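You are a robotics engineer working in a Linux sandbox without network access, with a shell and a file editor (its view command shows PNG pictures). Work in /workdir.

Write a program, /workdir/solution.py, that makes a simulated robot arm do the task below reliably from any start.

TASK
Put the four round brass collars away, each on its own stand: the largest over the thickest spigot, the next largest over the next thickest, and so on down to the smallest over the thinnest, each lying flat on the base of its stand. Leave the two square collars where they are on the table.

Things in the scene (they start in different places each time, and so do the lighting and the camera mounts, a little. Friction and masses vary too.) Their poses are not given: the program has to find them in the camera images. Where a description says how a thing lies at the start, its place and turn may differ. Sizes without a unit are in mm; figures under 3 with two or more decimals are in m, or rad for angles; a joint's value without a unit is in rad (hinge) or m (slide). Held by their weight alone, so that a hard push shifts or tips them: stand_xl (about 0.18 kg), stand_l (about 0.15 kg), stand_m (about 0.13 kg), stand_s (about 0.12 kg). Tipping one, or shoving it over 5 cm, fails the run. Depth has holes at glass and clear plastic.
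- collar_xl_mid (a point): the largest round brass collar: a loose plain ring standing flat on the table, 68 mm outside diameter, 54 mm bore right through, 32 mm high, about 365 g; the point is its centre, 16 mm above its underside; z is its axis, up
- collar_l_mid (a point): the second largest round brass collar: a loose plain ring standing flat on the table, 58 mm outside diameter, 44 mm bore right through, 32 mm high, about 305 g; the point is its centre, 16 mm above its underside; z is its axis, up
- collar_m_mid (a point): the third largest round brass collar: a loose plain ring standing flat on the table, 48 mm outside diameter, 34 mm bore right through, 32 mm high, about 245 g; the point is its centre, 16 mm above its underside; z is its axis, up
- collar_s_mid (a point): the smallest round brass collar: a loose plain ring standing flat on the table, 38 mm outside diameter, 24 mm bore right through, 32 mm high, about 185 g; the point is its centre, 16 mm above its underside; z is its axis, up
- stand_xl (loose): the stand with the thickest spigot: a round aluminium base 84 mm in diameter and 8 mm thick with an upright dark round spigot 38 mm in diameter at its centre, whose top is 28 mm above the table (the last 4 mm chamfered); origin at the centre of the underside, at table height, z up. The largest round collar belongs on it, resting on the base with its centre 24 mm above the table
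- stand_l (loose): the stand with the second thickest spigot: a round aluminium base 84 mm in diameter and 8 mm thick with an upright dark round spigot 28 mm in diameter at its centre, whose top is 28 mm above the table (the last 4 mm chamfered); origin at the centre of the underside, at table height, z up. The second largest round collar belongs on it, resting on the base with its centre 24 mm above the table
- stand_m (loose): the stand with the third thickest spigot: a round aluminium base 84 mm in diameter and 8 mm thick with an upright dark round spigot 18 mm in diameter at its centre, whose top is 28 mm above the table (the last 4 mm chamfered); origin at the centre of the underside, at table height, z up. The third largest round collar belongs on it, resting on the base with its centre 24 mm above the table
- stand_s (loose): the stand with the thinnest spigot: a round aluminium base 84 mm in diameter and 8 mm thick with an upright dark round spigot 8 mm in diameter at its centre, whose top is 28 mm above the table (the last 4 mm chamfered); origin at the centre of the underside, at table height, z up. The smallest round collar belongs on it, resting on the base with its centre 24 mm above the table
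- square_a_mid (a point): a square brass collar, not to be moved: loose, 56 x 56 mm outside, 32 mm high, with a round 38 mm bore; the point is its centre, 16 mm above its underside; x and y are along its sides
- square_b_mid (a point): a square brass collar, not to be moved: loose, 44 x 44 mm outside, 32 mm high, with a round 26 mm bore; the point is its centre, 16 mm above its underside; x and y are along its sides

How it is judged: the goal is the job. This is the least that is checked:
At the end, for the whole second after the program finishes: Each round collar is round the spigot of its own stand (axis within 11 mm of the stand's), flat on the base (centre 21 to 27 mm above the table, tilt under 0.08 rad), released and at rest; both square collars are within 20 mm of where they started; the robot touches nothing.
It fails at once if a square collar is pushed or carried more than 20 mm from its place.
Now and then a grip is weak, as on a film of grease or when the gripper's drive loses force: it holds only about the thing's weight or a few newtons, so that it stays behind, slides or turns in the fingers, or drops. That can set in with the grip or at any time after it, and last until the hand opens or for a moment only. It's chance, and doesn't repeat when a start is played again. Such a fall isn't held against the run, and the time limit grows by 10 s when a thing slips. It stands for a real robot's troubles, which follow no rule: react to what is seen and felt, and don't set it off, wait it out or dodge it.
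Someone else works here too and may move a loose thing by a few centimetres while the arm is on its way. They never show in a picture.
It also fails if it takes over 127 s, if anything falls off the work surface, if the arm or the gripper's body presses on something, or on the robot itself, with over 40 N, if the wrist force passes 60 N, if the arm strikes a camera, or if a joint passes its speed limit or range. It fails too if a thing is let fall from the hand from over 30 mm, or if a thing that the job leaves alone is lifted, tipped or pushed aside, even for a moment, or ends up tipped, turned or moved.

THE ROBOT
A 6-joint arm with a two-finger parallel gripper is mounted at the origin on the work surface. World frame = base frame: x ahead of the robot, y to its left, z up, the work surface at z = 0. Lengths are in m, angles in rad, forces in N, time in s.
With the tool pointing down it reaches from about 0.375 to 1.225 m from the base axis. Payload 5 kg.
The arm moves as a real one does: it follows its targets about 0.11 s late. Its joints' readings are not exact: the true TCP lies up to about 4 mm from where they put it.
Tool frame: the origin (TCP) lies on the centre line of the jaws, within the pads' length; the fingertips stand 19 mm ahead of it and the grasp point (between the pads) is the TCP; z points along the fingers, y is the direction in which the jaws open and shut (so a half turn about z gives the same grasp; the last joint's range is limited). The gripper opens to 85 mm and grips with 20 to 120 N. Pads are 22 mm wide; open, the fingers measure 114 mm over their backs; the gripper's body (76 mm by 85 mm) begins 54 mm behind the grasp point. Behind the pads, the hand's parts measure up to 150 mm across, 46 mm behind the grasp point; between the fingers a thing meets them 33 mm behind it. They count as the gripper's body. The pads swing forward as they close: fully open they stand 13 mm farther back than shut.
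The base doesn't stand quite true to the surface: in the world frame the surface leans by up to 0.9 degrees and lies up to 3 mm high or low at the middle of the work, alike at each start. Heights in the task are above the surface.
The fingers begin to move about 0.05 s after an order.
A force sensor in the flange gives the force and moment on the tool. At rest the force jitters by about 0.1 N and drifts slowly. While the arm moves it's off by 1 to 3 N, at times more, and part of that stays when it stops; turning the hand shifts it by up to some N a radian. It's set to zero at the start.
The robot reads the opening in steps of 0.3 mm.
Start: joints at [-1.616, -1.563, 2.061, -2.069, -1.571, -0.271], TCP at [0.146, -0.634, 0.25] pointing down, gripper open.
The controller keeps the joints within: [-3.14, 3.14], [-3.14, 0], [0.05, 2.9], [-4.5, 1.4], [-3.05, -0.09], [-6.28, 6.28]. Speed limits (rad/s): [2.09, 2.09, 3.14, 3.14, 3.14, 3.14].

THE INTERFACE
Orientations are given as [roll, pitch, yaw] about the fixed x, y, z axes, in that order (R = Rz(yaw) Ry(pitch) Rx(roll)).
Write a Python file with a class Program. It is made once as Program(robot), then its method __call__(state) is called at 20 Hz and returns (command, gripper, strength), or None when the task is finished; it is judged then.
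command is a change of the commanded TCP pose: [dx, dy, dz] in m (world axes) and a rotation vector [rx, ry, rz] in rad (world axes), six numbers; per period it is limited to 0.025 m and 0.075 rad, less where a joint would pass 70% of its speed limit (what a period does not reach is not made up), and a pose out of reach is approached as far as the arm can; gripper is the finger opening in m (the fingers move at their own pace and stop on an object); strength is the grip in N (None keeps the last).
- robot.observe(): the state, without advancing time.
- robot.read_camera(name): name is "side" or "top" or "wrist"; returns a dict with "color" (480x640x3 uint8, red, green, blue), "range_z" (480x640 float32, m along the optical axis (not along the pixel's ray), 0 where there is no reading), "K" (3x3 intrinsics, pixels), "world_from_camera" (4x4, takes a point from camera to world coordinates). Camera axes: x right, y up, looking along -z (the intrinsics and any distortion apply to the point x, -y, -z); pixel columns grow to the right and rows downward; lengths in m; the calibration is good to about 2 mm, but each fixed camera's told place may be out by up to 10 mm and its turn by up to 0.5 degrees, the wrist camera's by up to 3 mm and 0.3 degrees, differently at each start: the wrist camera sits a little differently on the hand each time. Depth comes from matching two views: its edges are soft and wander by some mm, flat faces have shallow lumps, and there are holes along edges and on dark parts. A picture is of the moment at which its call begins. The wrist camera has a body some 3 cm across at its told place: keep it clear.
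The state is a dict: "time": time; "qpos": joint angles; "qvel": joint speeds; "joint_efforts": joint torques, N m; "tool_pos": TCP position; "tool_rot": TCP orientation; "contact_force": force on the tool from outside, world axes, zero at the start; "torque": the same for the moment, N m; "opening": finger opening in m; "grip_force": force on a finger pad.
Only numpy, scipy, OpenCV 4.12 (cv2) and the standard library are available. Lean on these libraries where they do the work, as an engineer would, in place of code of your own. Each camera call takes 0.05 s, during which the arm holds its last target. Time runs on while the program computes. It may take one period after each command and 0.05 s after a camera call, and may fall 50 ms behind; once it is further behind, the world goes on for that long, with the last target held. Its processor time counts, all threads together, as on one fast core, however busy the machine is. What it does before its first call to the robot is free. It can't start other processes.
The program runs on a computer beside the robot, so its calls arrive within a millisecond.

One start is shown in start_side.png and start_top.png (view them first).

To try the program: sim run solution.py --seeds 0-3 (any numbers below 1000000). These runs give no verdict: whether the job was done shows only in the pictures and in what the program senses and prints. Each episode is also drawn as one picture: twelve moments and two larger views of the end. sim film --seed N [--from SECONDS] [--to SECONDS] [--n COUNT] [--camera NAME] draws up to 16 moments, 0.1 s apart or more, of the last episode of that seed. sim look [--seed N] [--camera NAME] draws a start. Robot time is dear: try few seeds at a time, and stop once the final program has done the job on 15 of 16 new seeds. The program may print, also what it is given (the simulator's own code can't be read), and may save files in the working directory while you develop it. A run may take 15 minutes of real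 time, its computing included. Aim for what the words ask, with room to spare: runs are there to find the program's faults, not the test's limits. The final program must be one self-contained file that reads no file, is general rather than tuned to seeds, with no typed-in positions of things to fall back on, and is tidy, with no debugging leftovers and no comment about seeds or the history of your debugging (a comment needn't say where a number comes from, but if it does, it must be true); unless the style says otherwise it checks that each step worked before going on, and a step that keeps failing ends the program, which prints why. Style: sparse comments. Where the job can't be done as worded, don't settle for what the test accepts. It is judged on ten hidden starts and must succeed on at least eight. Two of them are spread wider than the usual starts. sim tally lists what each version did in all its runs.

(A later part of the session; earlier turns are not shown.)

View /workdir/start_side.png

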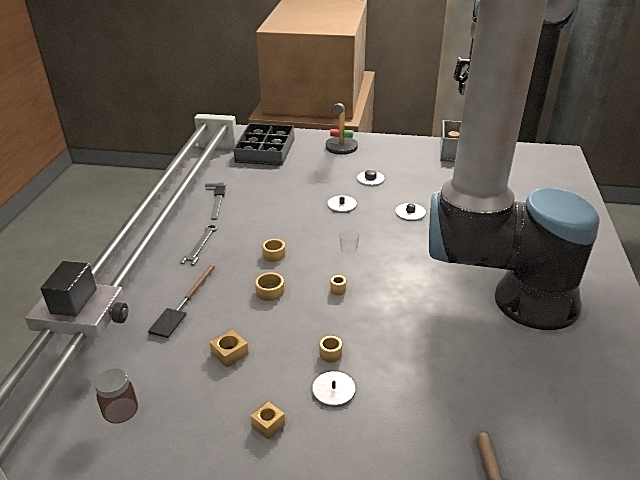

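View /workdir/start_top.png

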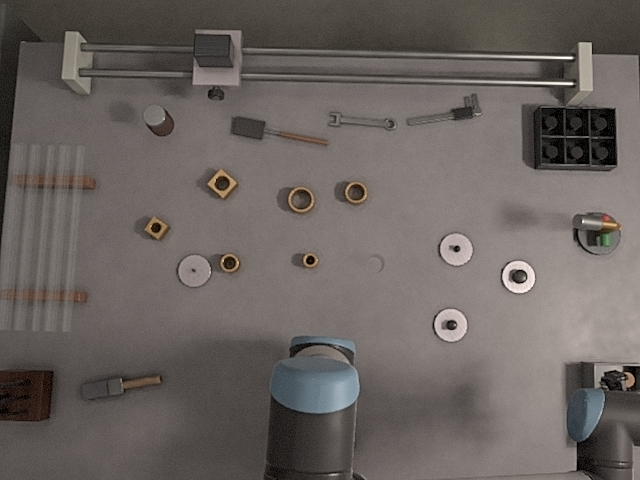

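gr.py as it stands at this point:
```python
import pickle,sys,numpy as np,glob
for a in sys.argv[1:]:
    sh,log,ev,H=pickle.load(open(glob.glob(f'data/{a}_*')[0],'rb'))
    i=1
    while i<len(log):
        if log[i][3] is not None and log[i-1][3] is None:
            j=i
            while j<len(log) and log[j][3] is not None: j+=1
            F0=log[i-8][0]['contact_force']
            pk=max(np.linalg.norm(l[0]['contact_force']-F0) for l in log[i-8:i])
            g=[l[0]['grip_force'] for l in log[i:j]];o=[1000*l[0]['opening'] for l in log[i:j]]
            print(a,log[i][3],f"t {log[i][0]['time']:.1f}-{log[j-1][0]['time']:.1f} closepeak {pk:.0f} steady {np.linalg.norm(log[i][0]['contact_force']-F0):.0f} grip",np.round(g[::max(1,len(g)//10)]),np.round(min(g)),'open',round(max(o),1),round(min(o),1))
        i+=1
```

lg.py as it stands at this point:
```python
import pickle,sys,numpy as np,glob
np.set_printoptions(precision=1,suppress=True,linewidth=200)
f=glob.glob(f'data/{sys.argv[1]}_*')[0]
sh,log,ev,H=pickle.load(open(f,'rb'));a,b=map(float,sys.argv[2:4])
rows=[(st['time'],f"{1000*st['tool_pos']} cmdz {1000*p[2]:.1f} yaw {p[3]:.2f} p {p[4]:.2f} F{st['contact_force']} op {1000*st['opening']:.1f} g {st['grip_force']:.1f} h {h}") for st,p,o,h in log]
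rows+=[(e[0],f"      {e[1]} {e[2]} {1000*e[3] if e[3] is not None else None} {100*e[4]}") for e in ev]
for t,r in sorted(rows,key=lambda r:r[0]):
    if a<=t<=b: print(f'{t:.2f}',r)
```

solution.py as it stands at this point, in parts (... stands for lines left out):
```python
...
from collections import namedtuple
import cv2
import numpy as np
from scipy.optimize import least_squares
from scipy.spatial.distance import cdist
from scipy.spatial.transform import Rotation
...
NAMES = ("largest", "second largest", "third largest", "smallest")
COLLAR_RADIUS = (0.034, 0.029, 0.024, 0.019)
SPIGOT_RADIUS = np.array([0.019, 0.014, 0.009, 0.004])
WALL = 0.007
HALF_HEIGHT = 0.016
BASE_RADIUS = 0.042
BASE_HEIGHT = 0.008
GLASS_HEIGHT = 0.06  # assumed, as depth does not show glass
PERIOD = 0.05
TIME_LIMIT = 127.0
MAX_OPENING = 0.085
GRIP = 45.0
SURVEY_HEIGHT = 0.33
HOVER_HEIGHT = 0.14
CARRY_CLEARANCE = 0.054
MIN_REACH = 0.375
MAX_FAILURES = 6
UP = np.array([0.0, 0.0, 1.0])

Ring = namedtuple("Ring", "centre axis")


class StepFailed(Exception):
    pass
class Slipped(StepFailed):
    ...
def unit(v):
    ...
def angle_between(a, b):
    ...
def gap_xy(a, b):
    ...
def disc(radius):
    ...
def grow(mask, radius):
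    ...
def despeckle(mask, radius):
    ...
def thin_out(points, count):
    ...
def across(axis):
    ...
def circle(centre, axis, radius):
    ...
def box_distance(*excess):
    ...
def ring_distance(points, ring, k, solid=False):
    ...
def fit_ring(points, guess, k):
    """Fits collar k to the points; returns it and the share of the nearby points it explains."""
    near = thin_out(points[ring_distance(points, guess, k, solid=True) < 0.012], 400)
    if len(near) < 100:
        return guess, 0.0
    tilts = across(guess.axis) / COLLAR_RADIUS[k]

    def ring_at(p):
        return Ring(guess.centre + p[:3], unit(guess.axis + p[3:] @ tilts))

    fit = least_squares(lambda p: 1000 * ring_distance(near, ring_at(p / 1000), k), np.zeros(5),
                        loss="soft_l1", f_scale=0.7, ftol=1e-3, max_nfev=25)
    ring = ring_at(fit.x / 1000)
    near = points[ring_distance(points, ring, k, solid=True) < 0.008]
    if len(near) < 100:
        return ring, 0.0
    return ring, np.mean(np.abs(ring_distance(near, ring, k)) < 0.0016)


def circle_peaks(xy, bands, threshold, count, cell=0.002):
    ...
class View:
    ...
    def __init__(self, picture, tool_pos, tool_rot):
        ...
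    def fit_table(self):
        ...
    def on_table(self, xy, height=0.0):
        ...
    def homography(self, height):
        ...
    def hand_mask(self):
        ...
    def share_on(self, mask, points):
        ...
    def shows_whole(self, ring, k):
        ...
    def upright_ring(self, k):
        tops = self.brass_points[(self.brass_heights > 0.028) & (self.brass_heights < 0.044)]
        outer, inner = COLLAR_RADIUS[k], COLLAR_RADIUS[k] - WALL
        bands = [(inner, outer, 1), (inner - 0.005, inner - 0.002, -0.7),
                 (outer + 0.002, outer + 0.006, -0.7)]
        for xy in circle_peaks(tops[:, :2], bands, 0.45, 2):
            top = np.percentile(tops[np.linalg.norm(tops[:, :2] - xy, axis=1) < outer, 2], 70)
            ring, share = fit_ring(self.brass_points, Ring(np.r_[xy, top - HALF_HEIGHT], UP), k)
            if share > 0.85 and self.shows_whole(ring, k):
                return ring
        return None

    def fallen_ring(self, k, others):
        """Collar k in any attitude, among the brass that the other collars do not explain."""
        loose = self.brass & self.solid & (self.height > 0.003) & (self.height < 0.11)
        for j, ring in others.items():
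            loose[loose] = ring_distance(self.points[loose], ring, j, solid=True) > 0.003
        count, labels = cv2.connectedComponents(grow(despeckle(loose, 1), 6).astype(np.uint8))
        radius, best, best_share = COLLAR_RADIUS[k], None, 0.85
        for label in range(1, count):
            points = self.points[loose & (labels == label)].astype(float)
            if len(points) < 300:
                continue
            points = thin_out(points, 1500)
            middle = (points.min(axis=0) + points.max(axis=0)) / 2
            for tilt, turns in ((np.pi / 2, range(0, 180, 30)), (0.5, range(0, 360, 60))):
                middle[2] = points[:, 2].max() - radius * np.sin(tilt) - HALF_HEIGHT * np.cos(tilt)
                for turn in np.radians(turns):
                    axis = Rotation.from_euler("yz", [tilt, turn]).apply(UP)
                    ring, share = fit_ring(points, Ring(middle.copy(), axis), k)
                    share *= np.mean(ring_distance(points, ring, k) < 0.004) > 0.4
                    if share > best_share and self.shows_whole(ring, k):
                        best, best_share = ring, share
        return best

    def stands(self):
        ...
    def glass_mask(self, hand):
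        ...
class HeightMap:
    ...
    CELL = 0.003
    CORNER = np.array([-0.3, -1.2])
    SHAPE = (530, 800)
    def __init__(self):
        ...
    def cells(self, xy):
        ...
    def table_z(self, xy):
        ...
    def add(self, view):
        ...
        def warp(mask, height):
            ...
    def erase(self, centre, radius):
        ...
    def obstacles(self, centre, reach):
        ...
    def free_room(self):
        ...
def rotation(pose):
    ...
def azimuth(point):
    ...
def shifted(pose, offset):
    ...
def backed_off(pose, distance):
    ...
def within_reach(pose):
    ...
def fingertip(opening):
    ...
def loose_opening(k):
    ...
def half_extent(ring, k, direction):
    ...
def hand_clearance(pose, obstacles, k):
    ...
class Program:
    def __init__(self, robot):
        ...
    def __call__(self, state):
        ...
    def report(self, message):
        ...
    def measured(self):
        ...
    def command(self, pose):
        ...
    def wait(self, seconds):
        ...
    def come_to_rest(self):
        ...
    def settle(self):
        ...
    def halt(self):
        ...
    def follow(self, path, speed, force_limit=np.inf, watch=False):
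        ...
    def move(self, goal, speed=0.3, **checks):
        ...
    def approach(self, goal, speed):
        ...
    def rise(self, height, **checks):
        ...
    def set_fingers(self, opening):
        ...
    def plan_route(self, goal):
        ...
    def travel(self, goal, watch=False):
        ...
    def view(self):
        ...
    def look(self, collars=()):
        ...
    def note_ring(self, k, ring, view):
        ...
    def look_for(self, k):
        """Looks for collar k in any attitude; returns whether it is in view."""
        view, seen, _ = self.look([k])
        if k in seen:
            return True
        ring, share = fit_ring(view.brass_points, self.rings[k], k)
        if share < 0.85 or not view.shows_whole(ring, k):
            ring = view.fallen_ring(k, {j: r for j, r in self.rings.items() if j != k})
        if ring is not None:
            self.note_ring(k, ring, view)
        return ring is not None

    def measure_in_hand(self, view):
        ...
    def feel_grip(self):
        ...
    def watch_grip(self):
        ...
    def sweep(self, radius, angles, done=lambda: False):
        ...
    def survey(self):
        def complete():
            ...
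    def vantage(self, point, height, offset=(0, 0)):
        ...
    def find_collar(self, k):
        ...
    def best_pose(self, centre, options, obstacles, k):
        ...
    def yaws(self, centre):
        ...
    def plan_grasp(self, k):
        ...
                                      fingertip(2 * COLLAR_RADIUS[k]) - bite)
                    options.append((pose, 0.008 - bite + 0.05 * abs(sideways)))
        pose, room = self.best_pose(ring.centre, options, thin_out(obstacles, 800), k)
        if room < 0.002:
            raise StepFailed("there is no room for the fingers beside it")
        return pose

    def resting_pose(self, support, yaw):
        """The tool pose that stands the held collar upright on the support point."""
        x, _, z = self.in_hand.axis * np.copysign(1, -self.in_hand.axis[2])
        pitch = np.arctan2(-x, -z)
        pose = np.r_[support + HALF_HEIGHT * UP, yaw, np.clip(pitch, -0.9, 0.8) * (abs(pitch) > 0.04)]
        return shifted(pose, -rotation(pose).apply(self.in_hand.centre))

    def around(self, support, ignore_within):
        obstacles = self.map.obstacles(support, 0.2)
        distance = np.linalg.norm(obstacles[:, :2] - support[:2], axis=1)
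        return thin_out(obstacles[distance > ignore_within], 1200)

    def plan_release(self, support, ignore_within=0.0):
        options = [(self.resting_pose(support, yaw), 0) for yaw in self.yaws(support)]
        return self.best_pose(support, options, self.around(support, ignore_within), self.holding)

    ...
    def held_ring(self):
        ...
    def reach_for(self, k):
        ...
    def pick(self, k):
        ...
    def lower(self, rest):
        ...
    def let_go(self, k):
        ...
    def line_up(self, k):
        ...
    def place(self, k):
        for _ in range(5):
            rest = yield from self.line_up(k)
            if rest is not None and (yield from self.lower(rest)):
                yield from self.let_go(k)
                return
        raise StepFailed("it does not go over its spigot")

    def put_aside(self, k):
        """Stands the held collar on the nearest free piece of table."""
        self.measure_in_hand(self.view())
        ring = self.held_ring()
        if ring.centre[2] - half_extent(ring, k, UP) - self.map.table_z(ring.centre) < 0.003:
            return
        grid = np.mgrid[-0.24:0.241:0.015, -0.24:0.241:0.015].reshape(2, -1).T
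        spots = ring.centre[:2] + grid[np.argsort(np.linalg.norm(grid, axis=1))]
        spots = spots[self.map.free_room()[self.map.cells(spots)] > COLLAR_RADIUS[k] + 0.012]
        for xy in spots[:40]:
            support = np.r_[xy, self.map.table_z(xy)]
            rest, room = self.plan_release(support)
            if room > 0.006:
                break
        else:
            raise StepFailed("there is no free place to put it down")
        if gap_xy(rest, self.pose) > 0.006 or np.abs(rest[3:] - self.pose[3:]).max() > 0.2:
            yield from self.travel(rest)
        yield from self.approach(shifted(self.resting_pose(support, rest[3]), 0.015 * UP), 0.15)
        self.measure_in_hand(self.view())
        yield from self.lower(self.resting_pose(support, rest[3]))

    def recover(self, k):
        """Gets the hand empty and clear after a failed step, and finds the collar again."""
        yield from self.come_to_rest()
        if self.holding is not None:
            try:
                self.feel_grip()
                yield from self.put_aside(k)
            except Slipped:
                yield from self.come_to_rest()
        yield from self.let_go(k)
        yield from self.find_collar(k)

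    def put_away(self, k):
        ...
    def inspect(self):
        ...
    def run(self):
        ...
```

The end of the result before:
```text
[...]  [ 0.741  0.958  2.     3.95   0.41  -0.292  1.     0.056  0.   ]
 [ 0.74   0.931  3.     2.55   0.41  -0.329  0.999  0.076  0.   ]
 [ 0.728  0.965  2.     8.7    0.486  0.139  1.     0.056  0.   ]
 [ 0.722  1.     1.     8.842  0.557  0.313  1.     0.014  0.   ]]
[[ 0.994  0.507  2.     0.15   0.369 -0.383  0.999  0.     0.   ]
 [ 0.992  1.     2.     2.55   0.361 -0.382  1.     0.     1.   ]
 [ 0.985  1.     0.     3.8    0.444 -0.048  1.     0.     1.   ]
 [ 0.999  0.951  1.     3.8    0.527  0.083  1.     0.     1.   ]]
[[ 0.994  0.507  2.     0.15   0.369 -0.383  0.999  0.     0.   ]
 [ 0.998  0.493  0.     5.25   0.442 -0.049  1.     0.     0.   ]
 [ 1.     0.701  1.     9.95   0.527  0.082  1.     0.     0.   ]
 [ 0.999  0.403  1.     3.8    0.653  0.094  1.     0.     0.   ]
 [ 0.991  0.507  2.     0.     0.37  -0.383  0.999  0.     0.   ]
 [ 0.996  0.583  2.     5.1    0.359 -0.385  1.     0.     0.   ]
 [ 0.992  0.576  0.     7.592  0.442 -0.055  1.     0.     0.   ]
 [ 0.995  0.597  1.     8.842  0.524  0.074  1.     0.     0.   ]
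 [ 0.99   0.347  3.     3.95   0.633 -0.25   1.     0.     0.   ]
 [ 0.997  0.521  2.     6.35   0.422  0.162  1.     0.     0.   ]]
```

```bash
cd /workdir; python3 - <<'EOF'
s=open('solution.py').read()
def rep(a,b):
    global s
    assert s.count(a)==1,(s.count(a),a)
    s=s.replace(a,b)
rep('''    return ring, np.mean(np.abs(ring_distance(near, ring, k)) < 0.0016)
''','''    # The two worst of twelve sectors are left out, as a neighbour may touch the collar.
    x, y = across(ring.axis) @ (near - ring.centre).T
    sector = (np.degrees(np.arctan2(y, x)) // 30 % 12).astype(int)
    misses = np.bincount(sector, np.abs(ring_distance(near, ring, k)) > 0.0014, 12)
    keep = np.argsort(misses)[:-2]
    return ring, 1 - misses[keep].sum() / max(np.isin(sector, keep).sum(), 1)
''')
open('solution.py','w').write(s)
EOF
export OMP_NUM_THREADS=1 OPENBLAS_NUM_THREADS=1; python3 t2.py data/*.pkl | head -24
```

```text
good share [0.939 0.976 0.996] cover [0.347 0.579 0.986 1.    1.   ] 65
[[ 0.939  1.     3.    25.333  0.595  0.294  1.     0.     1.   ]
 [ 0.968  1.     2.     8.825  0.419  0.159  1.     0.     1.   ]
 [ 0.973  1.     3.     6.3    0.645  0.013  1.     0.     1.   ]
 [ 0.976  1.     1.     7.625  0.563  0.306  1.     0.     1.   ]
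 [ 0.978  1.     3.     6.35   0.629 -0.251  1.     0.     1.   ]
 [ 0.979  1.     0.     6.35   0.578  0.067  1.     0.     1.   ]]
512
[[ 0.889  0.715  3.     0.     0.369 -0.388  0.998  0.     0.   ]
 [ 0.854  0.861  1.     9.95   0.449 -0.05   0.998  0.111  0.   ]
 [ 0.826  0.965  2.    10.042  0.53   0.421  1.     0.049  0.   ]
 [ 0.82   1.     1.     7.592  0.559  0.312  1.     0.     1.   ]
 [ 0.816  1.     1.     6.5    0.559  0.315  1.     0.     1.   ]
 [ 0.806  0.993  2.     8.842  0.532  0.421  1.     0.     0.   ]
 [ 0.803  0.708  3.     0.15   0.369 -0.387  0.997  0.     0.   ]
 [ 0.794  1.     1.     7.45   0.56   0.315  1.     0.     0.   ]
 [ 0.79   1.     1.     8.825  0.536  0.473  1.     0.     1.   ]
 [ 0.77   1.     1.     8.842  0.557  0.313  1.     0.014  0.   ]
 [ 0.767  0.701  2.     3.8    0.434 -0.044  0.999  0.375  0.   ]
 [ 0.767  0.965  2.     7.45   0.535  0.423  1.     0.049  0.   ]
 [ 0.765  0.958  2.     3.95   0.41  -0.292  1.     0.056  0.   ]
 [ 0.764  0.965  2.     8.7    0.486  0.139  1.     0.056  0.   ]]
[[ 0.997  0.507  2.     0.15   0.369 -0.383  0.999  0.     0.   ]
 [ 0.992  1.     2.     2.55   0.361 -0.382  1.     0.     1.   ]
```

```bash
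cd /workdir; python3 - <<'EOF'
s=open('solution.py').read()
s=s.replace("MAX_FAILURES = 6\n","GOOD_FIT = 0.9\nMAX_FAILURES = 6\n").replace("share > 0.85","share > GOOD_FIT").replace("share < 0.85","share < GOOD_FIT").replace("None, 0.85","None, GOOD_FIT")
open('solution.py','w').write(s)
EOF
cat > sab.py <<'EOF'

_Dev = Program
class Program(_Dev):
    PLAN = PLAN
    def plan_grasp(s,k):
        p=super().plan_grasp(k)
        if getattr(s,'tilt',0):
            ring=s.rings[k]; ob=s.map.obstacles(ring.centre,0.2); ob=ob[ring_distance(ob,ring,k,solid=True)>0.007]
            op=[(backed_off(np.r_[ring.centre,y,-0.87],fingertip(2*COLLAR_RADIUS[k])-0.004),0) for y in s.yaws(ring.centre)]
            p,_=s.best_pose(ring.centre,op,thin_out(ob,800),k)
        return p
    def put_away(s,k):
        s.cnt=getattr(s,'cnt',{})
        if k in s.cnt or len(s.cnt)>=len(s.PLAN):
            yield from super().put_away(k); return
        what=s.PLAN[len(s.cnt)]; s.cnt[k]=1
        if what=='side':
            s.tilt=1
            try: yield from s.pick(k)
            finally: s.tilt=0
            R=COLLAR_RADIUS[k]
            room=s.map.free_room(); grid=np.mgrid[-0.3:0.3:0.02,-0.3:0.3:0.02].reshape(2,-1).T
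            sp=s.pose[:2]+grid[np.argsort(np.linalg.norm(grid,axis=1))]
            for xy in sp[(room[s.map.cells(sp)]>R+0.04)&(np.linalg.norm(sp,axis=1)>0.5)&(np.linalg.norm(sp,axis=1)<0.75)]:
                c=np.r_[xy,s.map.table_z(xy)+R]; op=[]
                for y in s.yaws(c):
                    p=np.r_[c,y,0.7]; op.append((shifted(p,-rotation(p).apply(s.in_hand.centre)),0))
                p,r=s.best_pose(c,op,s.around(c,0),k)
                if r>0.012: break
            yield from s.travel(p); yield from s.approach(shifted(p,0.012*UP),0.15); yield from s.lower(p)
            yield from s.let_go(k)
        else:
            yield from s.pick(k)
            rest=None
            while rest is None: rest=yield from s.line_up(k)
            off=np.array([np.cos(s.pose[3]+what[1]),np.sin(s.pose[3]+what[1]),0])*(what[0] if what[0]>0 else COLLAR_RADIUS[k]-what[0])
            yield from s.approach(shifted(rest,off+0.028*UP),0.05)
            yield from s.approach(shifted(rest,off+0.021*UP),0.02)
            yield from s.let_go(k)
        raise StepFailed(f'TEST {what}')
EOF
mk(){ (cat solution.py devtail.py; echo "PLAN=$1"; cat sab.py) > devsab.py; }; mk "['side','side']"; sim run devsab.py --seeds 4; mk "[(0.016,0),(0.02,1.5),(0.014,3)]"; sim run devsab.py --seeds 5; python3 gr.py r5 r6
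```

```text
seed 4: ran (118.4 s, 0.45 s of it while the program computed)
  peaks (forces smoothed over 0.04 s; joint_speed as a share of its limit): {'wrist_N': 12.98, 'joint_speed': 0.4}
  printed:
      21.5 s: trouble with the third largest collar: TEST side
      50.8 s: the third largest collar is on its stand
      62.4 s: trouble with the largest collar: TEST side
    64.42 DEV ring 0 shifted 13 mm, axis z 0.01
      88.8 s: the largest collar is on its stand
     101.5 s: the smallest collar is on its stand
     114.5 s: the second largest collar is on its stand
     117.0 s: all four collars are on their stands
    DEV offset/height mm {0: (1.5, 23.9), 1: (1.1, 23.9), 2: (0.9, 23.9), 3: (0.4, 23.8)} min room 21.9
    DEV /workdir/data/r5_27114_1195.pkl
seed 4 drawn, picture: /workdir/pics/film_8_4.png
1 run
seed 5: ran (95.7 s, 0.35 s of it while the program computed)
  peaks (forces smoothed over 0.04 s; joint_speed as a share of its limit): {'wrist_N': 19.68, 'joint_speed': 0.44}
  printed:
      20.6 s: trouble with the second largest collar: TEST (0.016, 0)
      37.4 s: the second largest collar is on its stand
      47.1 s: trouble with the third largest collar: TEST (0.02, 1.5)
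      61.1 s: the third largest collar is on its stand
      73.7 s: trouble with the largest collar: TEST (0.014, 3)
    75.04 DEV ring 0 shifted 8 mm, axis z 1.00
      88.2 s: the smallest collar is on its stand
      94.3 s: all four collars are on their stands
    DEV offset/height mm {0: (4.4, 23.8), 1: (0.7, 23.8), 2: (0.6, 23.8), 3: (0.3, 23.9)} min room 10.6
    DEV /workdir/data/r6_392_1727.pkl
seed 5 drawn, picture: /workdir/pics/film_9_5.png
1 run
r5 2 t 15.1-20.7 closepeak 1 steady 1 grip [45. 46. 46. 46. 46. 46. 46. 46. 46. 46. 46.] 45.0 open 46.8 46.8
r5 2 t 28.4-34.2 closepeak 1 steady 1 grip [45. 46. 46. 46. 47. 47. 47. 47. 47. 47. 47.] 45.0 open 47.3 47.3
r5 2 t 40.3-49.2 closepeak 1 steady 0 grip [45. 47. 47. 47. 47. 47. 47. 47. 47. 47. 47.] 45.0 open 47.6 47.3
r5 0 t 56.4-61.7 closepeak 7 steady 6 grip [56. 55. 54. 54. 54. 53. 52. 52. 52. 52. 52.] 52.0 open 65.3 65.3
r5 0 t 69.6-75.3 closepeak 1 steady 0 grip [48. 51. 51. 51. 51. 51. 51. 52. 51. 51. 52.] 48.0 open 67.7 67.5
r5 0 t 81.5-87.2 closepeak 1 steady 0 grip [48. 52. 52. 52. 52. 52. 52. 52. 52. 52. 52.] 48.0 open 68.0 67.7
r5 3 t 93.0-99.9 closepeak 1 steady 0 grip [44. 45. 45. 45. 45. 45. 45. 45. 45. 45. 45.] 44.0 open 36.7 36.7
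r5 1 t 107.1-112.9 closepeak 1 steady 1 grip [46. 49. 49. 49. 49. 49. 49. 49. 49. 49. 49.] 46.0 open 57.7 57.7
r6 1 t 15.4-19.9 closepeak 0 steady 0 grip [46. 48. 49. 49. 49. 49. 49. 49. 49. 49. 49.] 46.0 open 57.7 57.7
r6 1 t 30.9-35.6 closepeak 1 steady 0 grip [45. 47. 47. 47. 47. 47. 47. 47. 47. 47. 47.] 45.0 open 58.2 58.2
r6 2 t 41.5-46.4 closepeak 1 steady 1 grip [45. 47. 47. 47. 47. 47. 47. 47. 47. 47. 47.] 45.0 open 47.3 47.3
r6 2 t 54.2-59.5 closepeak 0 steady 0 grip [45. 46. 46. 46. 47. 47. 47. 47. 47. 47. 47.] 45.0 open 47.3 47.3
r6 0 t 65.5-73.0 closepeak 15 steady 11 grip [60. 59. 59. 59. 59. 59. 59. 59. 59. 59. 59.] 59.0 open 65.3 65.3
r6 3 t 80.8-86.6 closepeak 1 steady 1 grip [44. 45. 45. 45. 45. 45. 45. 45. 45. 45. 45.] 44.0 open 36.4 36.2
```

View /workdir/pics/film_8_4.png

```bash
cd /workdir; sim film --seed 5 --from 20 --to 33 --n 16 --camera wrist; python3 lg.py r6 20 31.5 | grep -E "ring|plan|hand"; python3 lg.py r6 46 55 | grep -E "ring|plan|hand"; python3 lg.py r6 64 66.2
```

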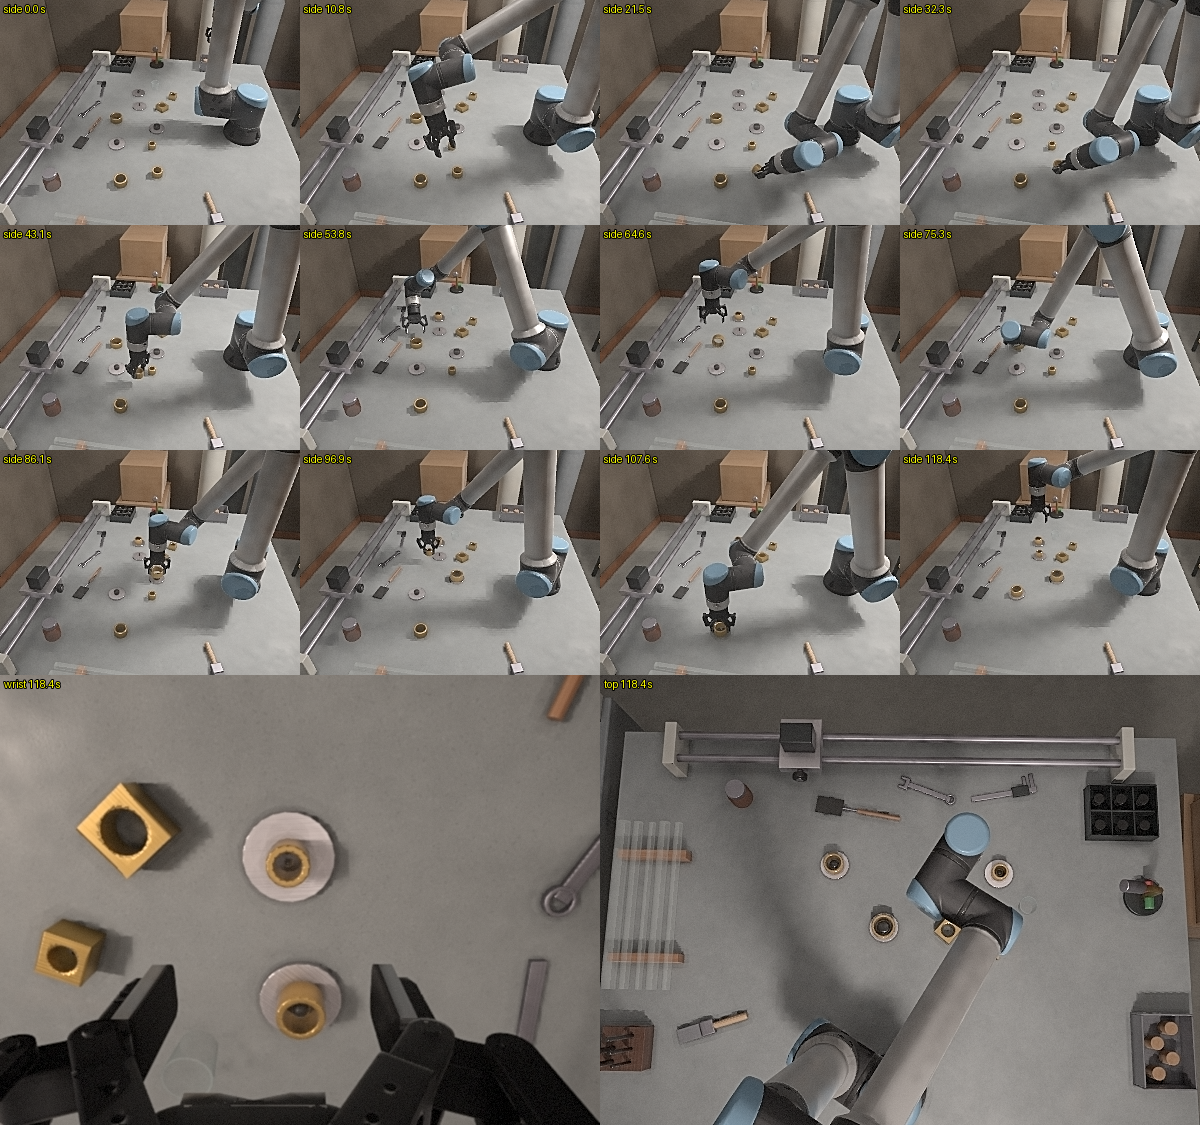

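```text
picture: /workdir/pics/part_1_5.png
21.80       ring 1 [551.1 140.1  33.3] [-38.1   8.3  92.1]
21.80       plan 1 [ 549.4  139.8   37.9 3298.7  376.2] 1.055705194224465
23.05       ring 1 [552.8 139.9  32. ] [-37.3   7.5  92.5]
23.05       plan 1 [ 551.3  139.3   36.7  418.9 -323.2] 1.2922310915903905
23.05       plan 1 [ 551.3  139.3   36.7  418.9 -323.2] 1.2922310915903905
27.69       ring 1 [555.8 139.3  33.5] [-38.4   8.7  91.9]
27.69       plan 1 [ 554.   139.    38.1  157.1 -379.1] 1.094740707568749
28.59       ring 1 [556.1 138.2  33.4] [-38.7   8.2  91.8]
29.94       ring 1 [556.4 138.2  33.5] [-38.9   8.2  91.8]
30.94       hand True [0.3 1.  5.7] [ -0.  -13.9 -99. ]
31.49       hand True [0.3 1.  5.7] [  0.8 -14.  -99. ]
31.49       plan 1 [573.8 134.3  29.4 157.1   0. ] 2.4995070771326064
48.39       ring 2 [475.4 -24.1  31.8] [ 0.8 50.6 86.3]
48.39       plan 2 [ 475.3  -20.6   37.7 1597.   529.7] 1.1203742735650135
51.04       ring 2 [474.6 -24.5  30.8] [ 1.6 47.7 87.9]
51.04       plan 2 [ 474.5  -21.3   36.8 1597.   496.4] 1.1621363669615399
51.99       ring 2 [475.1 -24.6  31. ] [ 1.6 48.5 87.4]
53.24       ring 2 [475.3 -24.6  30.9] [ 1.8 48.4 87.5]
54.24       hand True [0.1 0.5 7.3] [   0.7    2.1 -100. ]
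54.84       hand True [0.1 0.6 7.4] [   0.9    1.9 -100. ]
54.84       plan 2 [ 475.7  -42.6   29.  1597.     0. ] 5.516100957945826
64.04 [ 368.7 -218.1   31.4] cmdz 23.4 yaw 1.60 p 0.00 F[ 0.8 -8.3 -0.1] op 84.9 g 0.0 h None
64.09 [ 368.7 -218.1   28.7] cmdz 21.3 yaw 1.60 p 0.00 F[ 1.5 -7.6  0.7] op 84.9 g 0.0 h None
64.14 [ 368.7 -218.2   26.2] cmdz 19.5 yaw 1.60 p 0.00 F[ 1.4 -8.7  0.8] op 84.9 g 0.0 h None
64.19 [ 368.7 -218.2   23.8] cmdz 18.1 yaw 1.60 p 0.00 F[ 1.3 -8.7  0.3] op 84.9 g 0.0 h None
64.24 [ 368.7 -218.2   21.7] cmdz 17.0 yaw 1.60 p 0.00 F[ 2.2 -8.3 -0.1] op 84.9 g 0.0 h None
64.29 [ 368.7 -218.2   19.9] cmdz 16.4 yaw 1.60 p 0.00 F[ 2.1 -7.9 -0.5] op 84.9 g 0.0 h None
64.34 [ 368.7 -218.2   18.5] cmdz 16.2 yaw 1.60 p 0.00 F[ 2.  -8.1 -0. ] op 84.9 g 0.0 h None
64.39 [ 368.7 -218.3   17.4] cmdz 16.2 yaw 1.60 p 0.00 F[ 2.1 -7.4 -0. ] op 84.9 g 0.0 h None
64.44 [ 368.7 -218.3   16.7] cmdz 16.2 yaw 1.60 p 0.00 F[ 2.  -7.9  0.6] op 84.9 g 0.0 h None
64.49 [ 368.7 -218.3   16.4] cmdz 16.2 yaw 1.60 p 0.00 F[ 1.8 -7.9  0.8] op 84.9 g 0.0 h None
64.54 [ 368.7 -218.3   16.2] cmdz 16.2 yaw 1.60 p 0.00 F[ 1.9 -7.7  1. ] op 84.9 g 0.0 h None
64.54       ring 0 [ 368.6 -218.7   13.5] [ -0.4  -1.4 100. ]
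64.64 [ 368.7 -218.3   16.2] cmdz 16.2 yaw 1.60 p 0.00 F[ 1.7 -8.1  0.9] op 84.9 g 0.0 h None
64.69 [ 368.7 -218.3   16.2] cmdz 16.2 yaw 1.60 p 0.00 F[ 2.3 -8.1  0.7] op 83.0 g 0.0 h None
64.74 [ 368.7 -218.3   16.2] cmdz 16.2 yaw 1.60 p 0.00 F[ 1.7 -8.   0.3] op 81.1 g 0.0 h None
64.79 [ 368.7 -218.3   16.2] cmdz 16.2 yaw 1.60 p 0.00 F[ 1.6 -7.5  0.6] op 79.2 g 0.0 h None
64.84 [ 368.7 -218.3   16.2] cmdz 16.2 yaw 1.60 p 0.00 F[ 1.6 -8.3  0.9] op 77.0 g 0.0 h None
64.89 [ 368.7 -218.3   16.2] cmdz 16.2 yaw 1.60 p 0.00 F[ 1.8 -7.7  0.8] op 75.1 g 0.0 h None
64.94 [ 368.7 -218.3   16.2] cmdz 16.2 yaw 1.60 p 0.00 F[ 2.  -7.6  0.7] op 73.2 g 0.0 h None
64.99 [ 368.7 -218.3   16.2] cmdz 16.2 yaw 1.60 p 0.00 F[ 1.8 -7.7  0.9] op 71.0 g 0.0 h None
65.04 [ 368.7 -218.3   16.2] cmdz 16.2 yaw 1.60 p 0.00 F[ 0.2 -8.1  2.2] op 69.1 g 1.1 h None
65.09 [ 369.  -218.8   16.5] cmdz 16.2 yaw 1.60 p 0.00 F[-0.1 -5.  17.2] op 67.7 g 39.8 h None
65.14 [ 369.1 -218.8   16.6] cmdz 16.2 yaw 1.60 p 0.00 F[-0.  -5.1 16.9] op 67.7 g 45.7 h None
65.19 [ 369.1 -218.8   16.6] cmdz 16.2 yaw 1.60 p 0.00 F[ 0.  -5.3 16.4] op 67.7 g 45.8 h None
65.24 [ 369.  -218.8   16.6] cmdz 16.2 yaw 1.60 p 0.00 F[ 1.7 -8.5  4.4] op 67.5 g 49.0 h None
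65.29 [ 368.9 -218.6   16.4] cmdz 16.2 yaw 1.60 p 0.00 F[ 2.  -7.6  2.3] op 65.3 g 62.4 h None
65.34 [ 368.8 -218.5   16.3] cmdz 16.2 yaw 1.60 p 0.00 F[ 1.5 -7.   6. ] op 65.3 g 60.3 h None
65.39 [ 368.8 -218.5   16.3] cmdz 16.2 yaw 1.60 p 0.00 F[ 1.1 -7.3  6.2] op 65.3 g 60.3 h None
65.44 [ 368.8 -218.5   16.3] cmdz 16.2 yaw 1.60 p 0.00 F[ 1.5 -7.2  6.6] op 65.3 g 60.3 h None
65.49 [ 368.8 -218.5   16.3] cmdz 16.2 yaw 1.60 p 0.00 F[ 1.8 -6.9  6.2] op 65.3 g 60.3 h None
65.54 [ 368.8 -218.5   16.3] cmdz 16.7 yaw 1.60 p 0.00 F[ 1.5 -7.1  6.3] op 65.3 g 60.3 h 0
65.54       hand True [-0.6  0.7  2.9] [  -1.2   -0.4 -100. ]
65.64 [ 368.8 -218.5   16.4] cmdz 18.1 yaw 1.60 p 0.00 F[ 2.5 -8.7  2.2] op 65.3 g 60.2 h 0
65.69 [ 368.7 -218.3   16.5] cmdz 20.1 yaw 1.60 p 0.00 F[ 1.9 -8.5 -4. ] op 65.3 g 59.5 h 0
65.74 [ 368.6 -218.1   17. ] cmdz 22.3 yaw 1.60 p 0.00 F[ 1.9 -7.8 -3.7] op 65.3 g 59.5 h 0
65.79 [ 368.5 -218.    18.2] cmdz 24.3 yaw 1.60 p 0.00 F[ 2.1 -8.  -3.4] op 65.3 g 59.5 h 0
65.84 [ 368.5 -218.1   20. ] cmdz 25.7 yaw 1.60 p 0.00 F[ 2.  -8.2 -3.5] op 65.3 g 59.5 h 0
65.89 [ 368.5 -218.1   21.9] cmdz 26.2 yaw 1.60 p 0.00 F[ 2.3 -7.8 -3.2] op 65.3 g 59.5 h 0
65.94 [ 368.6 -218.1   23.7] cmdz 26.2 yaw 1.60 p 0.00 F[ 2.  -8.  -2.9] op 65.3 g 59.5 h 0
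65.99 [ 368.6 -218.2   24.9] cmdz 26.2 yaw 1.60 p 0.00 F[ 2.1 -8.3 -3.5] op 65.3 g 59.5 h 0
66.04 [ 368.6 -218.2   25.6] cmdz 26.2 yaw 1.60 p 0.00 F[ 1.7 -7.6 -3.7] op 65.3 g 59.5 h 0
66.09 [ 368.6 -218.2   25.9] cmdz 26.2 yaw 1.60 p 0.00 F[ 1.9 -7.7 -3.9] op 65.3 g 59.5 h 0
66.14 [ 368.6 -218.2   26. ] cmdz 27.5 yaw 1.60 p 0.00 F[ 1.8 -7.9 -3.7] op 65.3 g 59.5 h 0
66.14       hand True [-0.7  0.7  2.9] [  -1.1    0.  -100. ]
66.14       plan 0 [ 459.   202.2   27.5 1989.7    0. ] 2.082793522714612
```

View /workdir/pics/part_1_5.png

```bash
cd /workdir; python3 lg.py r5 21 41 | grep -E "ring|plan|hand"; python3 - <<'EOF'
import pickle,glob,numpy as np
for a in ('r5','r6','r4'):
    sh,log,ev,H=pickle.load(open(glob.glob(f'/workdir/data/{a}_*')[0],'rb'))
    q=np.array([l[0]['qpos'] for l in log]);print(q.min(0).round(2),q.max(0).round(2))
EOF
```

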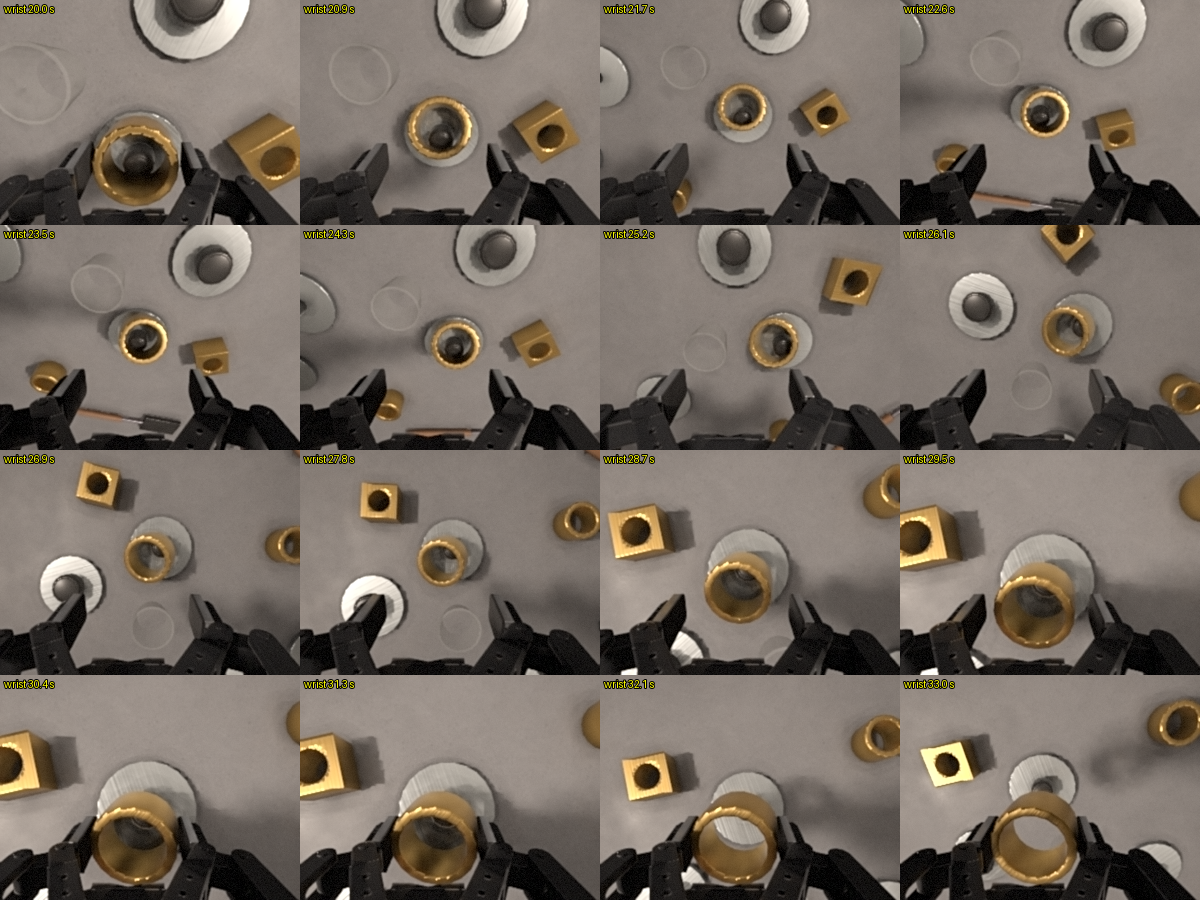

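```text
23.57       ring 2 [403.3 340.3  22. ] [-80.6  59.1   1.6]
23.57       plan 2 [ 410.   335.4   29.  2513.3 -870. ] 4.751624250272318
24.98       ring 2 [401.2 343.2  25.7] [-80.5  59.3   0.2]
24.98       plan 2 [ 407.9  338.4   32.7 2513.3 -870. ] 4.665333180377311
25.88       ring 2 [401.5 343.   25.3] [-80.7  59.1   0.1]
27.38       ring 2 [401.7 342.9  25.1] [-80.6  59.2   0.3]
28.38       hand True [-0.3 -0.1 11.3] [64.4  0.6 76.5]
28.93       hand True [-0.4 -0.1 11.3] [64.3  0.3 76.6]
28.98       hand True [-0.4 -0.2 11.3] [64.1 -0.  76.7]
28.98       plan 2 [ 395.3  347.5   26.3 2513.3  696. ] 9.138921970878656
32.73       hand True [-0.2  0.  11.4] [64.5 -0.  76.4]
36.52       ring 2 [397.  345.   14.8] [  0.6  -0.6 100. ]
36.52       plan 2 [ 397.   345.    21.7 2513.3    0. ] inf
37.12       ring 2 [397.3 345.   14.8] [  0.5  -0.9 100. ]
37.12       plan 2 [ 397.3  345.    21.7 2513.3    0. ] inf
38.08       ring 2 [397.9 344.9  14.9] [  0.8  -0.6 100. ]
39.27       ring 2 [397.9 344.7  14.9] [ -0.   -0.5 100. ]
40.27       hand True [-0.2 -0.1  7.2] [  -0.3    0.  -100. ]
40.83       hand True [-0.2 -0.   7.2] [  -0.4    0.1 -100. ]
40.83       plan 2 [ 611.6 -297.2   27.2 2513.3    0. ] 2.19113184397645
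[-1.62 -1.84  1.8  -3.05 -2.27 -3.23] [ 0.82 -1.06  2.6  -1.53 -0.94 -0.27]
[-1.62 -1.89  1.97 -3.15 -2.1  -3.42] [ 0.67 -1.23  2.69 -1.91 -1.37 -0.23]
[-1.62 -1.9   1.97 -2.64 -1.57 -3.39] [ 0.67 -1.24  2.64 -1.91 -1.57 -0.27]
```

```bash
cd /workdir; python3 - <<'EOF'
s=open('solution.py').read()
def rep(a,b):
    global s
    assert s.count(a)==1,(s.count(a),a)
    s=s.replace(a,b)
def between(a,b): return s[s.index(a):s.index(b)]
rep(between("    def resting_pose","    def around"),'''    def resting_pose(self, support, yaw):
        """The tool pose that stands the held collar upright on the support point."""
        x, _, z = self.in_hand.axis * np.copysign(1, -self.in_hand.axis[2])
        pitch = np.clip(np.arctan2(-x, -z), -0.9, 0.8)
        pose = np.r_[support, yaw, pitch if abs(pitch) > 0.04 else 0]
        turn = rotation(pose)
        height = half_extent(self.in_hand, self.holding, turn.inv().apply(UP))
        return shifted(pose, height * UP - turn.apply(self.in_hand.centre))

''')
rep(between("    def put_aside","    def recover"),'''    def free_spot(self, k, blocked):
        """The nearest piece of table with room for the held collar, and the pose to stand it in."""
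        grid = np.mgrid[-0.24:0.241:0.015, -0.24:0.241:0.015].reshape(2, -1).T
        spots = self.held_ring().centre[:2] + grid[np.argsort(np.linalg.norm(grid, axis=1))]
        taken = np.array([*self.stands.values(), *blocked])[:, :2]
        room = np.minimum(self.map.free_room()[self.map.cells(spots)],
                          cdist(spots, taken).min(axis=1) - BASE_RADIUS)
        for xy in spots[room > COLLAR_RADIUS[k] + 0.012][:40]:
            support = np.r_[xy, self.map.table_z(xy)]
            rest, finger_room = self.plan_release(support)
            if finger_room > 0.006:
                return support, rest
        raise StepFailed("there is no free place to put it down")

    def put_aside(self, k):
        """Stands the held collar on the table."""
        blocked = []
        for _ in range(3):
            self.look()
            ring = self.held_ring()
            if ring.centre[2] - half_extent(ring, k, UP) - self.map.table_z(ring.centre) < 0.003:
                return
            support, rest = self.free_spot(k, blocked)
            if gap_xy(rest, self.pose) > 0.006 or np.abs(rest[3:] - self.pose[3:]).max() > 0.2:
                yield from self.travel(rest)
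            if not (yield from self.approach(shifted(rest, 0.02 * UP), 0.08)):
                self.measure_in_hand(self.view())
                if (yield from self.lower(self.resting_pose(support, rest[3]))):
                    return
            blocked.append(support)
        raise StepFailed("it cannot be put down")

''')
rep('''            if not (yield from self.approach(shifted(rest, 0.02 * UP), 0.08)):
''','''            above = shifted(rest, np.clip(self.pose[2] - rest[2], 0.003, 0.02) * UP)
            if not (yield from self.approach(above, 0.08)):
''')
rep('''        return self.best_pose(support, options, self.around(support, ignore_within), self.holding)''','''        return self.best_pose(support, options, self.around(support, ignore_within), self.holding)''')
open('solution.py','w').write(s)
EOF
cat solution.py devtail.py > dev.py; sim run dev.py --seeds 6-11
```

```text
seed 6: ran (69.62 s, 0.52 s of it while the program computed)
  peaks (forces smoothed over 0.04 s; joint_speed as a share of its limit): {'wrist_N': 14.91, 'joint_speed': 0.41}
  printed:
      21.9 s: the second largest collar is on its stand
      36.2 s: the smallest collar is on its stand
      49.1 s: the largest collar is on its stand
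      62.0 s: the third largest collar is on its stand
      68.2 s: all four collars are on their stands
    DEV offset/height mm {0: (0.4, 23.7), 1: (0.7, 23.9), 2: (1.6, 23.7), 3: (1.1, 23.9)} min room 22.3
    DEV /workdir/data/r7_6276_8920.pkl
seed 7: ran (72.19 s, 0.54 s of it while the program computed)
  peaks (forces smoothed over 0.04 s; joint_speed as a share of its limit): {'wrist_N': 18.45, 'joint_speed': 0.32}
  printed:
      23.6 s: the second largest collar is on its stand
      28.3 s: trouble with the smallest collar: it is slipping in the fingers
      39.7 s: the smallest collar is on its stand
      52.5 s: the largest collar is on its stand
      64.4 s: the third largest collar is on its stand
      70.7 s: all four collars are on their stands
    DEV offset/height mm {0: (0.9, 23.7), 1: (0.9, 23.9), 2: (1.0, 23.8), 3: (0.4, 23.9)} min room 20.4
    DEV /workdir/data/r8_6274_2264.pkl
seed 8: ran (72.47 s, 0.67 s of it while the program computed)
  peaks (forces smoothed over 0.04 s; joint_speed as a share of its limit): {'wrist_N': 11.85, 'joint_speed': 0.36}; upsets: ['collar_xl was moved 16 mm at 53.2 s']
  printed:
      22.3 s: the third largest collar is on its stand
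      34.7 s: the second largest collar is on its stand
      49.7 s: the smallest collar is on its stand
    54.32 DEV ring 0 shifted 19 mm, axis z 1.00
      66.0 s: the largest collar is on its stand
      71.1 s: all four collars are on their stands
    DEV offset/height mm {0: (1.8, 23.8), 1: (0.2, 23.9), 2: (0.4, 23.9), 3: (0.6, 23.8)} min room 29.6
    DEV /workdir/data/r9_6277_8412.pkl
seed 9: ran (79.03 s, 0.33 s of it while the program computed)
  peaks (forces smoothed over 0.04 s; joint_speed as a share of its limit): {'wrist_N': 18.4, 'joint_speed': 0.49}; upsets: ['collar_xl was moved 22 mm at 11.5 s']
  printed:
      24.6 s: the smallest collar is on its stand
      29.5 s: trouble with the second largest collar: it is slipping in the fingers
      41.1 s: the second largest collar is on its stand
      46.0 s: trouble with the third largest collar: it is slipping in the fingers
      60.6 s: the third largest collar is on its stand
    62.98 DEV ring 0 shifted 22 mm, axis z 1.00
      73.7 s: the largest collar is on its stand
      77.6 s: all four collars are on their stands
    DEV offset/height mm {0: (1.4, 23.8), 1: (1.5, 23.8), 2: (0.8, 23.7), 3: (1.1, 23.8)} min room 14.2
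    DEV /workdir/data/r10_6280_9580.pkl
seed 10: ran (69.65 s, 0.95 s of it while the program computed)
  peaks (forces smoothed over 0.04 s; joint_speed as a share of its limit): {'wrist_N': 11.27, 'joint_speed': 0.39}
  printed:
      23.2 s: the third largest collar is on its stand
      36.1 s: the largest collar is on its stand
      50.0 s: the smallest collar is on its stand
      61.5 s: the second largest collar is on its stand
      68.2 s: all four collars are on their stands
    DEV offset/height mm {0: (1.3, 23.6), 1: (0.8, 23.8), 2: (0.3, 23.6), 3: (1.2, 23.7)} min room 22.0
    DEV /workdir/data/r11_22610_6967.pkl
seed 11: ran (80.74 s, 0.49 s of it while the program computed)
  peaks (forces smoothed over 0.04 s; joint_speed as a share of its limit): {'wrist_N': 19.72, 'joint_speed': 0.37}
  printed:
      25.5 s: the third largest collar is on its stand
      41.6 s: the second largest collar is on its stand
      54.0 s: the smallest collar is on its stand
      70.2 s: the largest collar is on its stand
      79.3 s: all four collars are on their stands
    DEV offset/height mm {0: (1.2, 23.8), 1: (0.9, 24.0), 2: (0.3, 23.7), 3: (0.6, 23.8)} min room 20.9
    DEV /workdir/data/r12_24573_9833.pkl
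seed 6 drawn, picture: /workdir/pics/film_15_6.png
seed 7 drawn, picture: /workdir/pics/film_15_7.png
seed 8 drawn, picture: /workdir/pics/film_15_8.png
seed 9 drawn, picture: /workdir/pics/film_15_9.png
seed 10 drawn, picture: /workdir/pics/film_15_10.png
seed 11 drawn, picture: /workdir/pics/film_15_11.png
6 run
```

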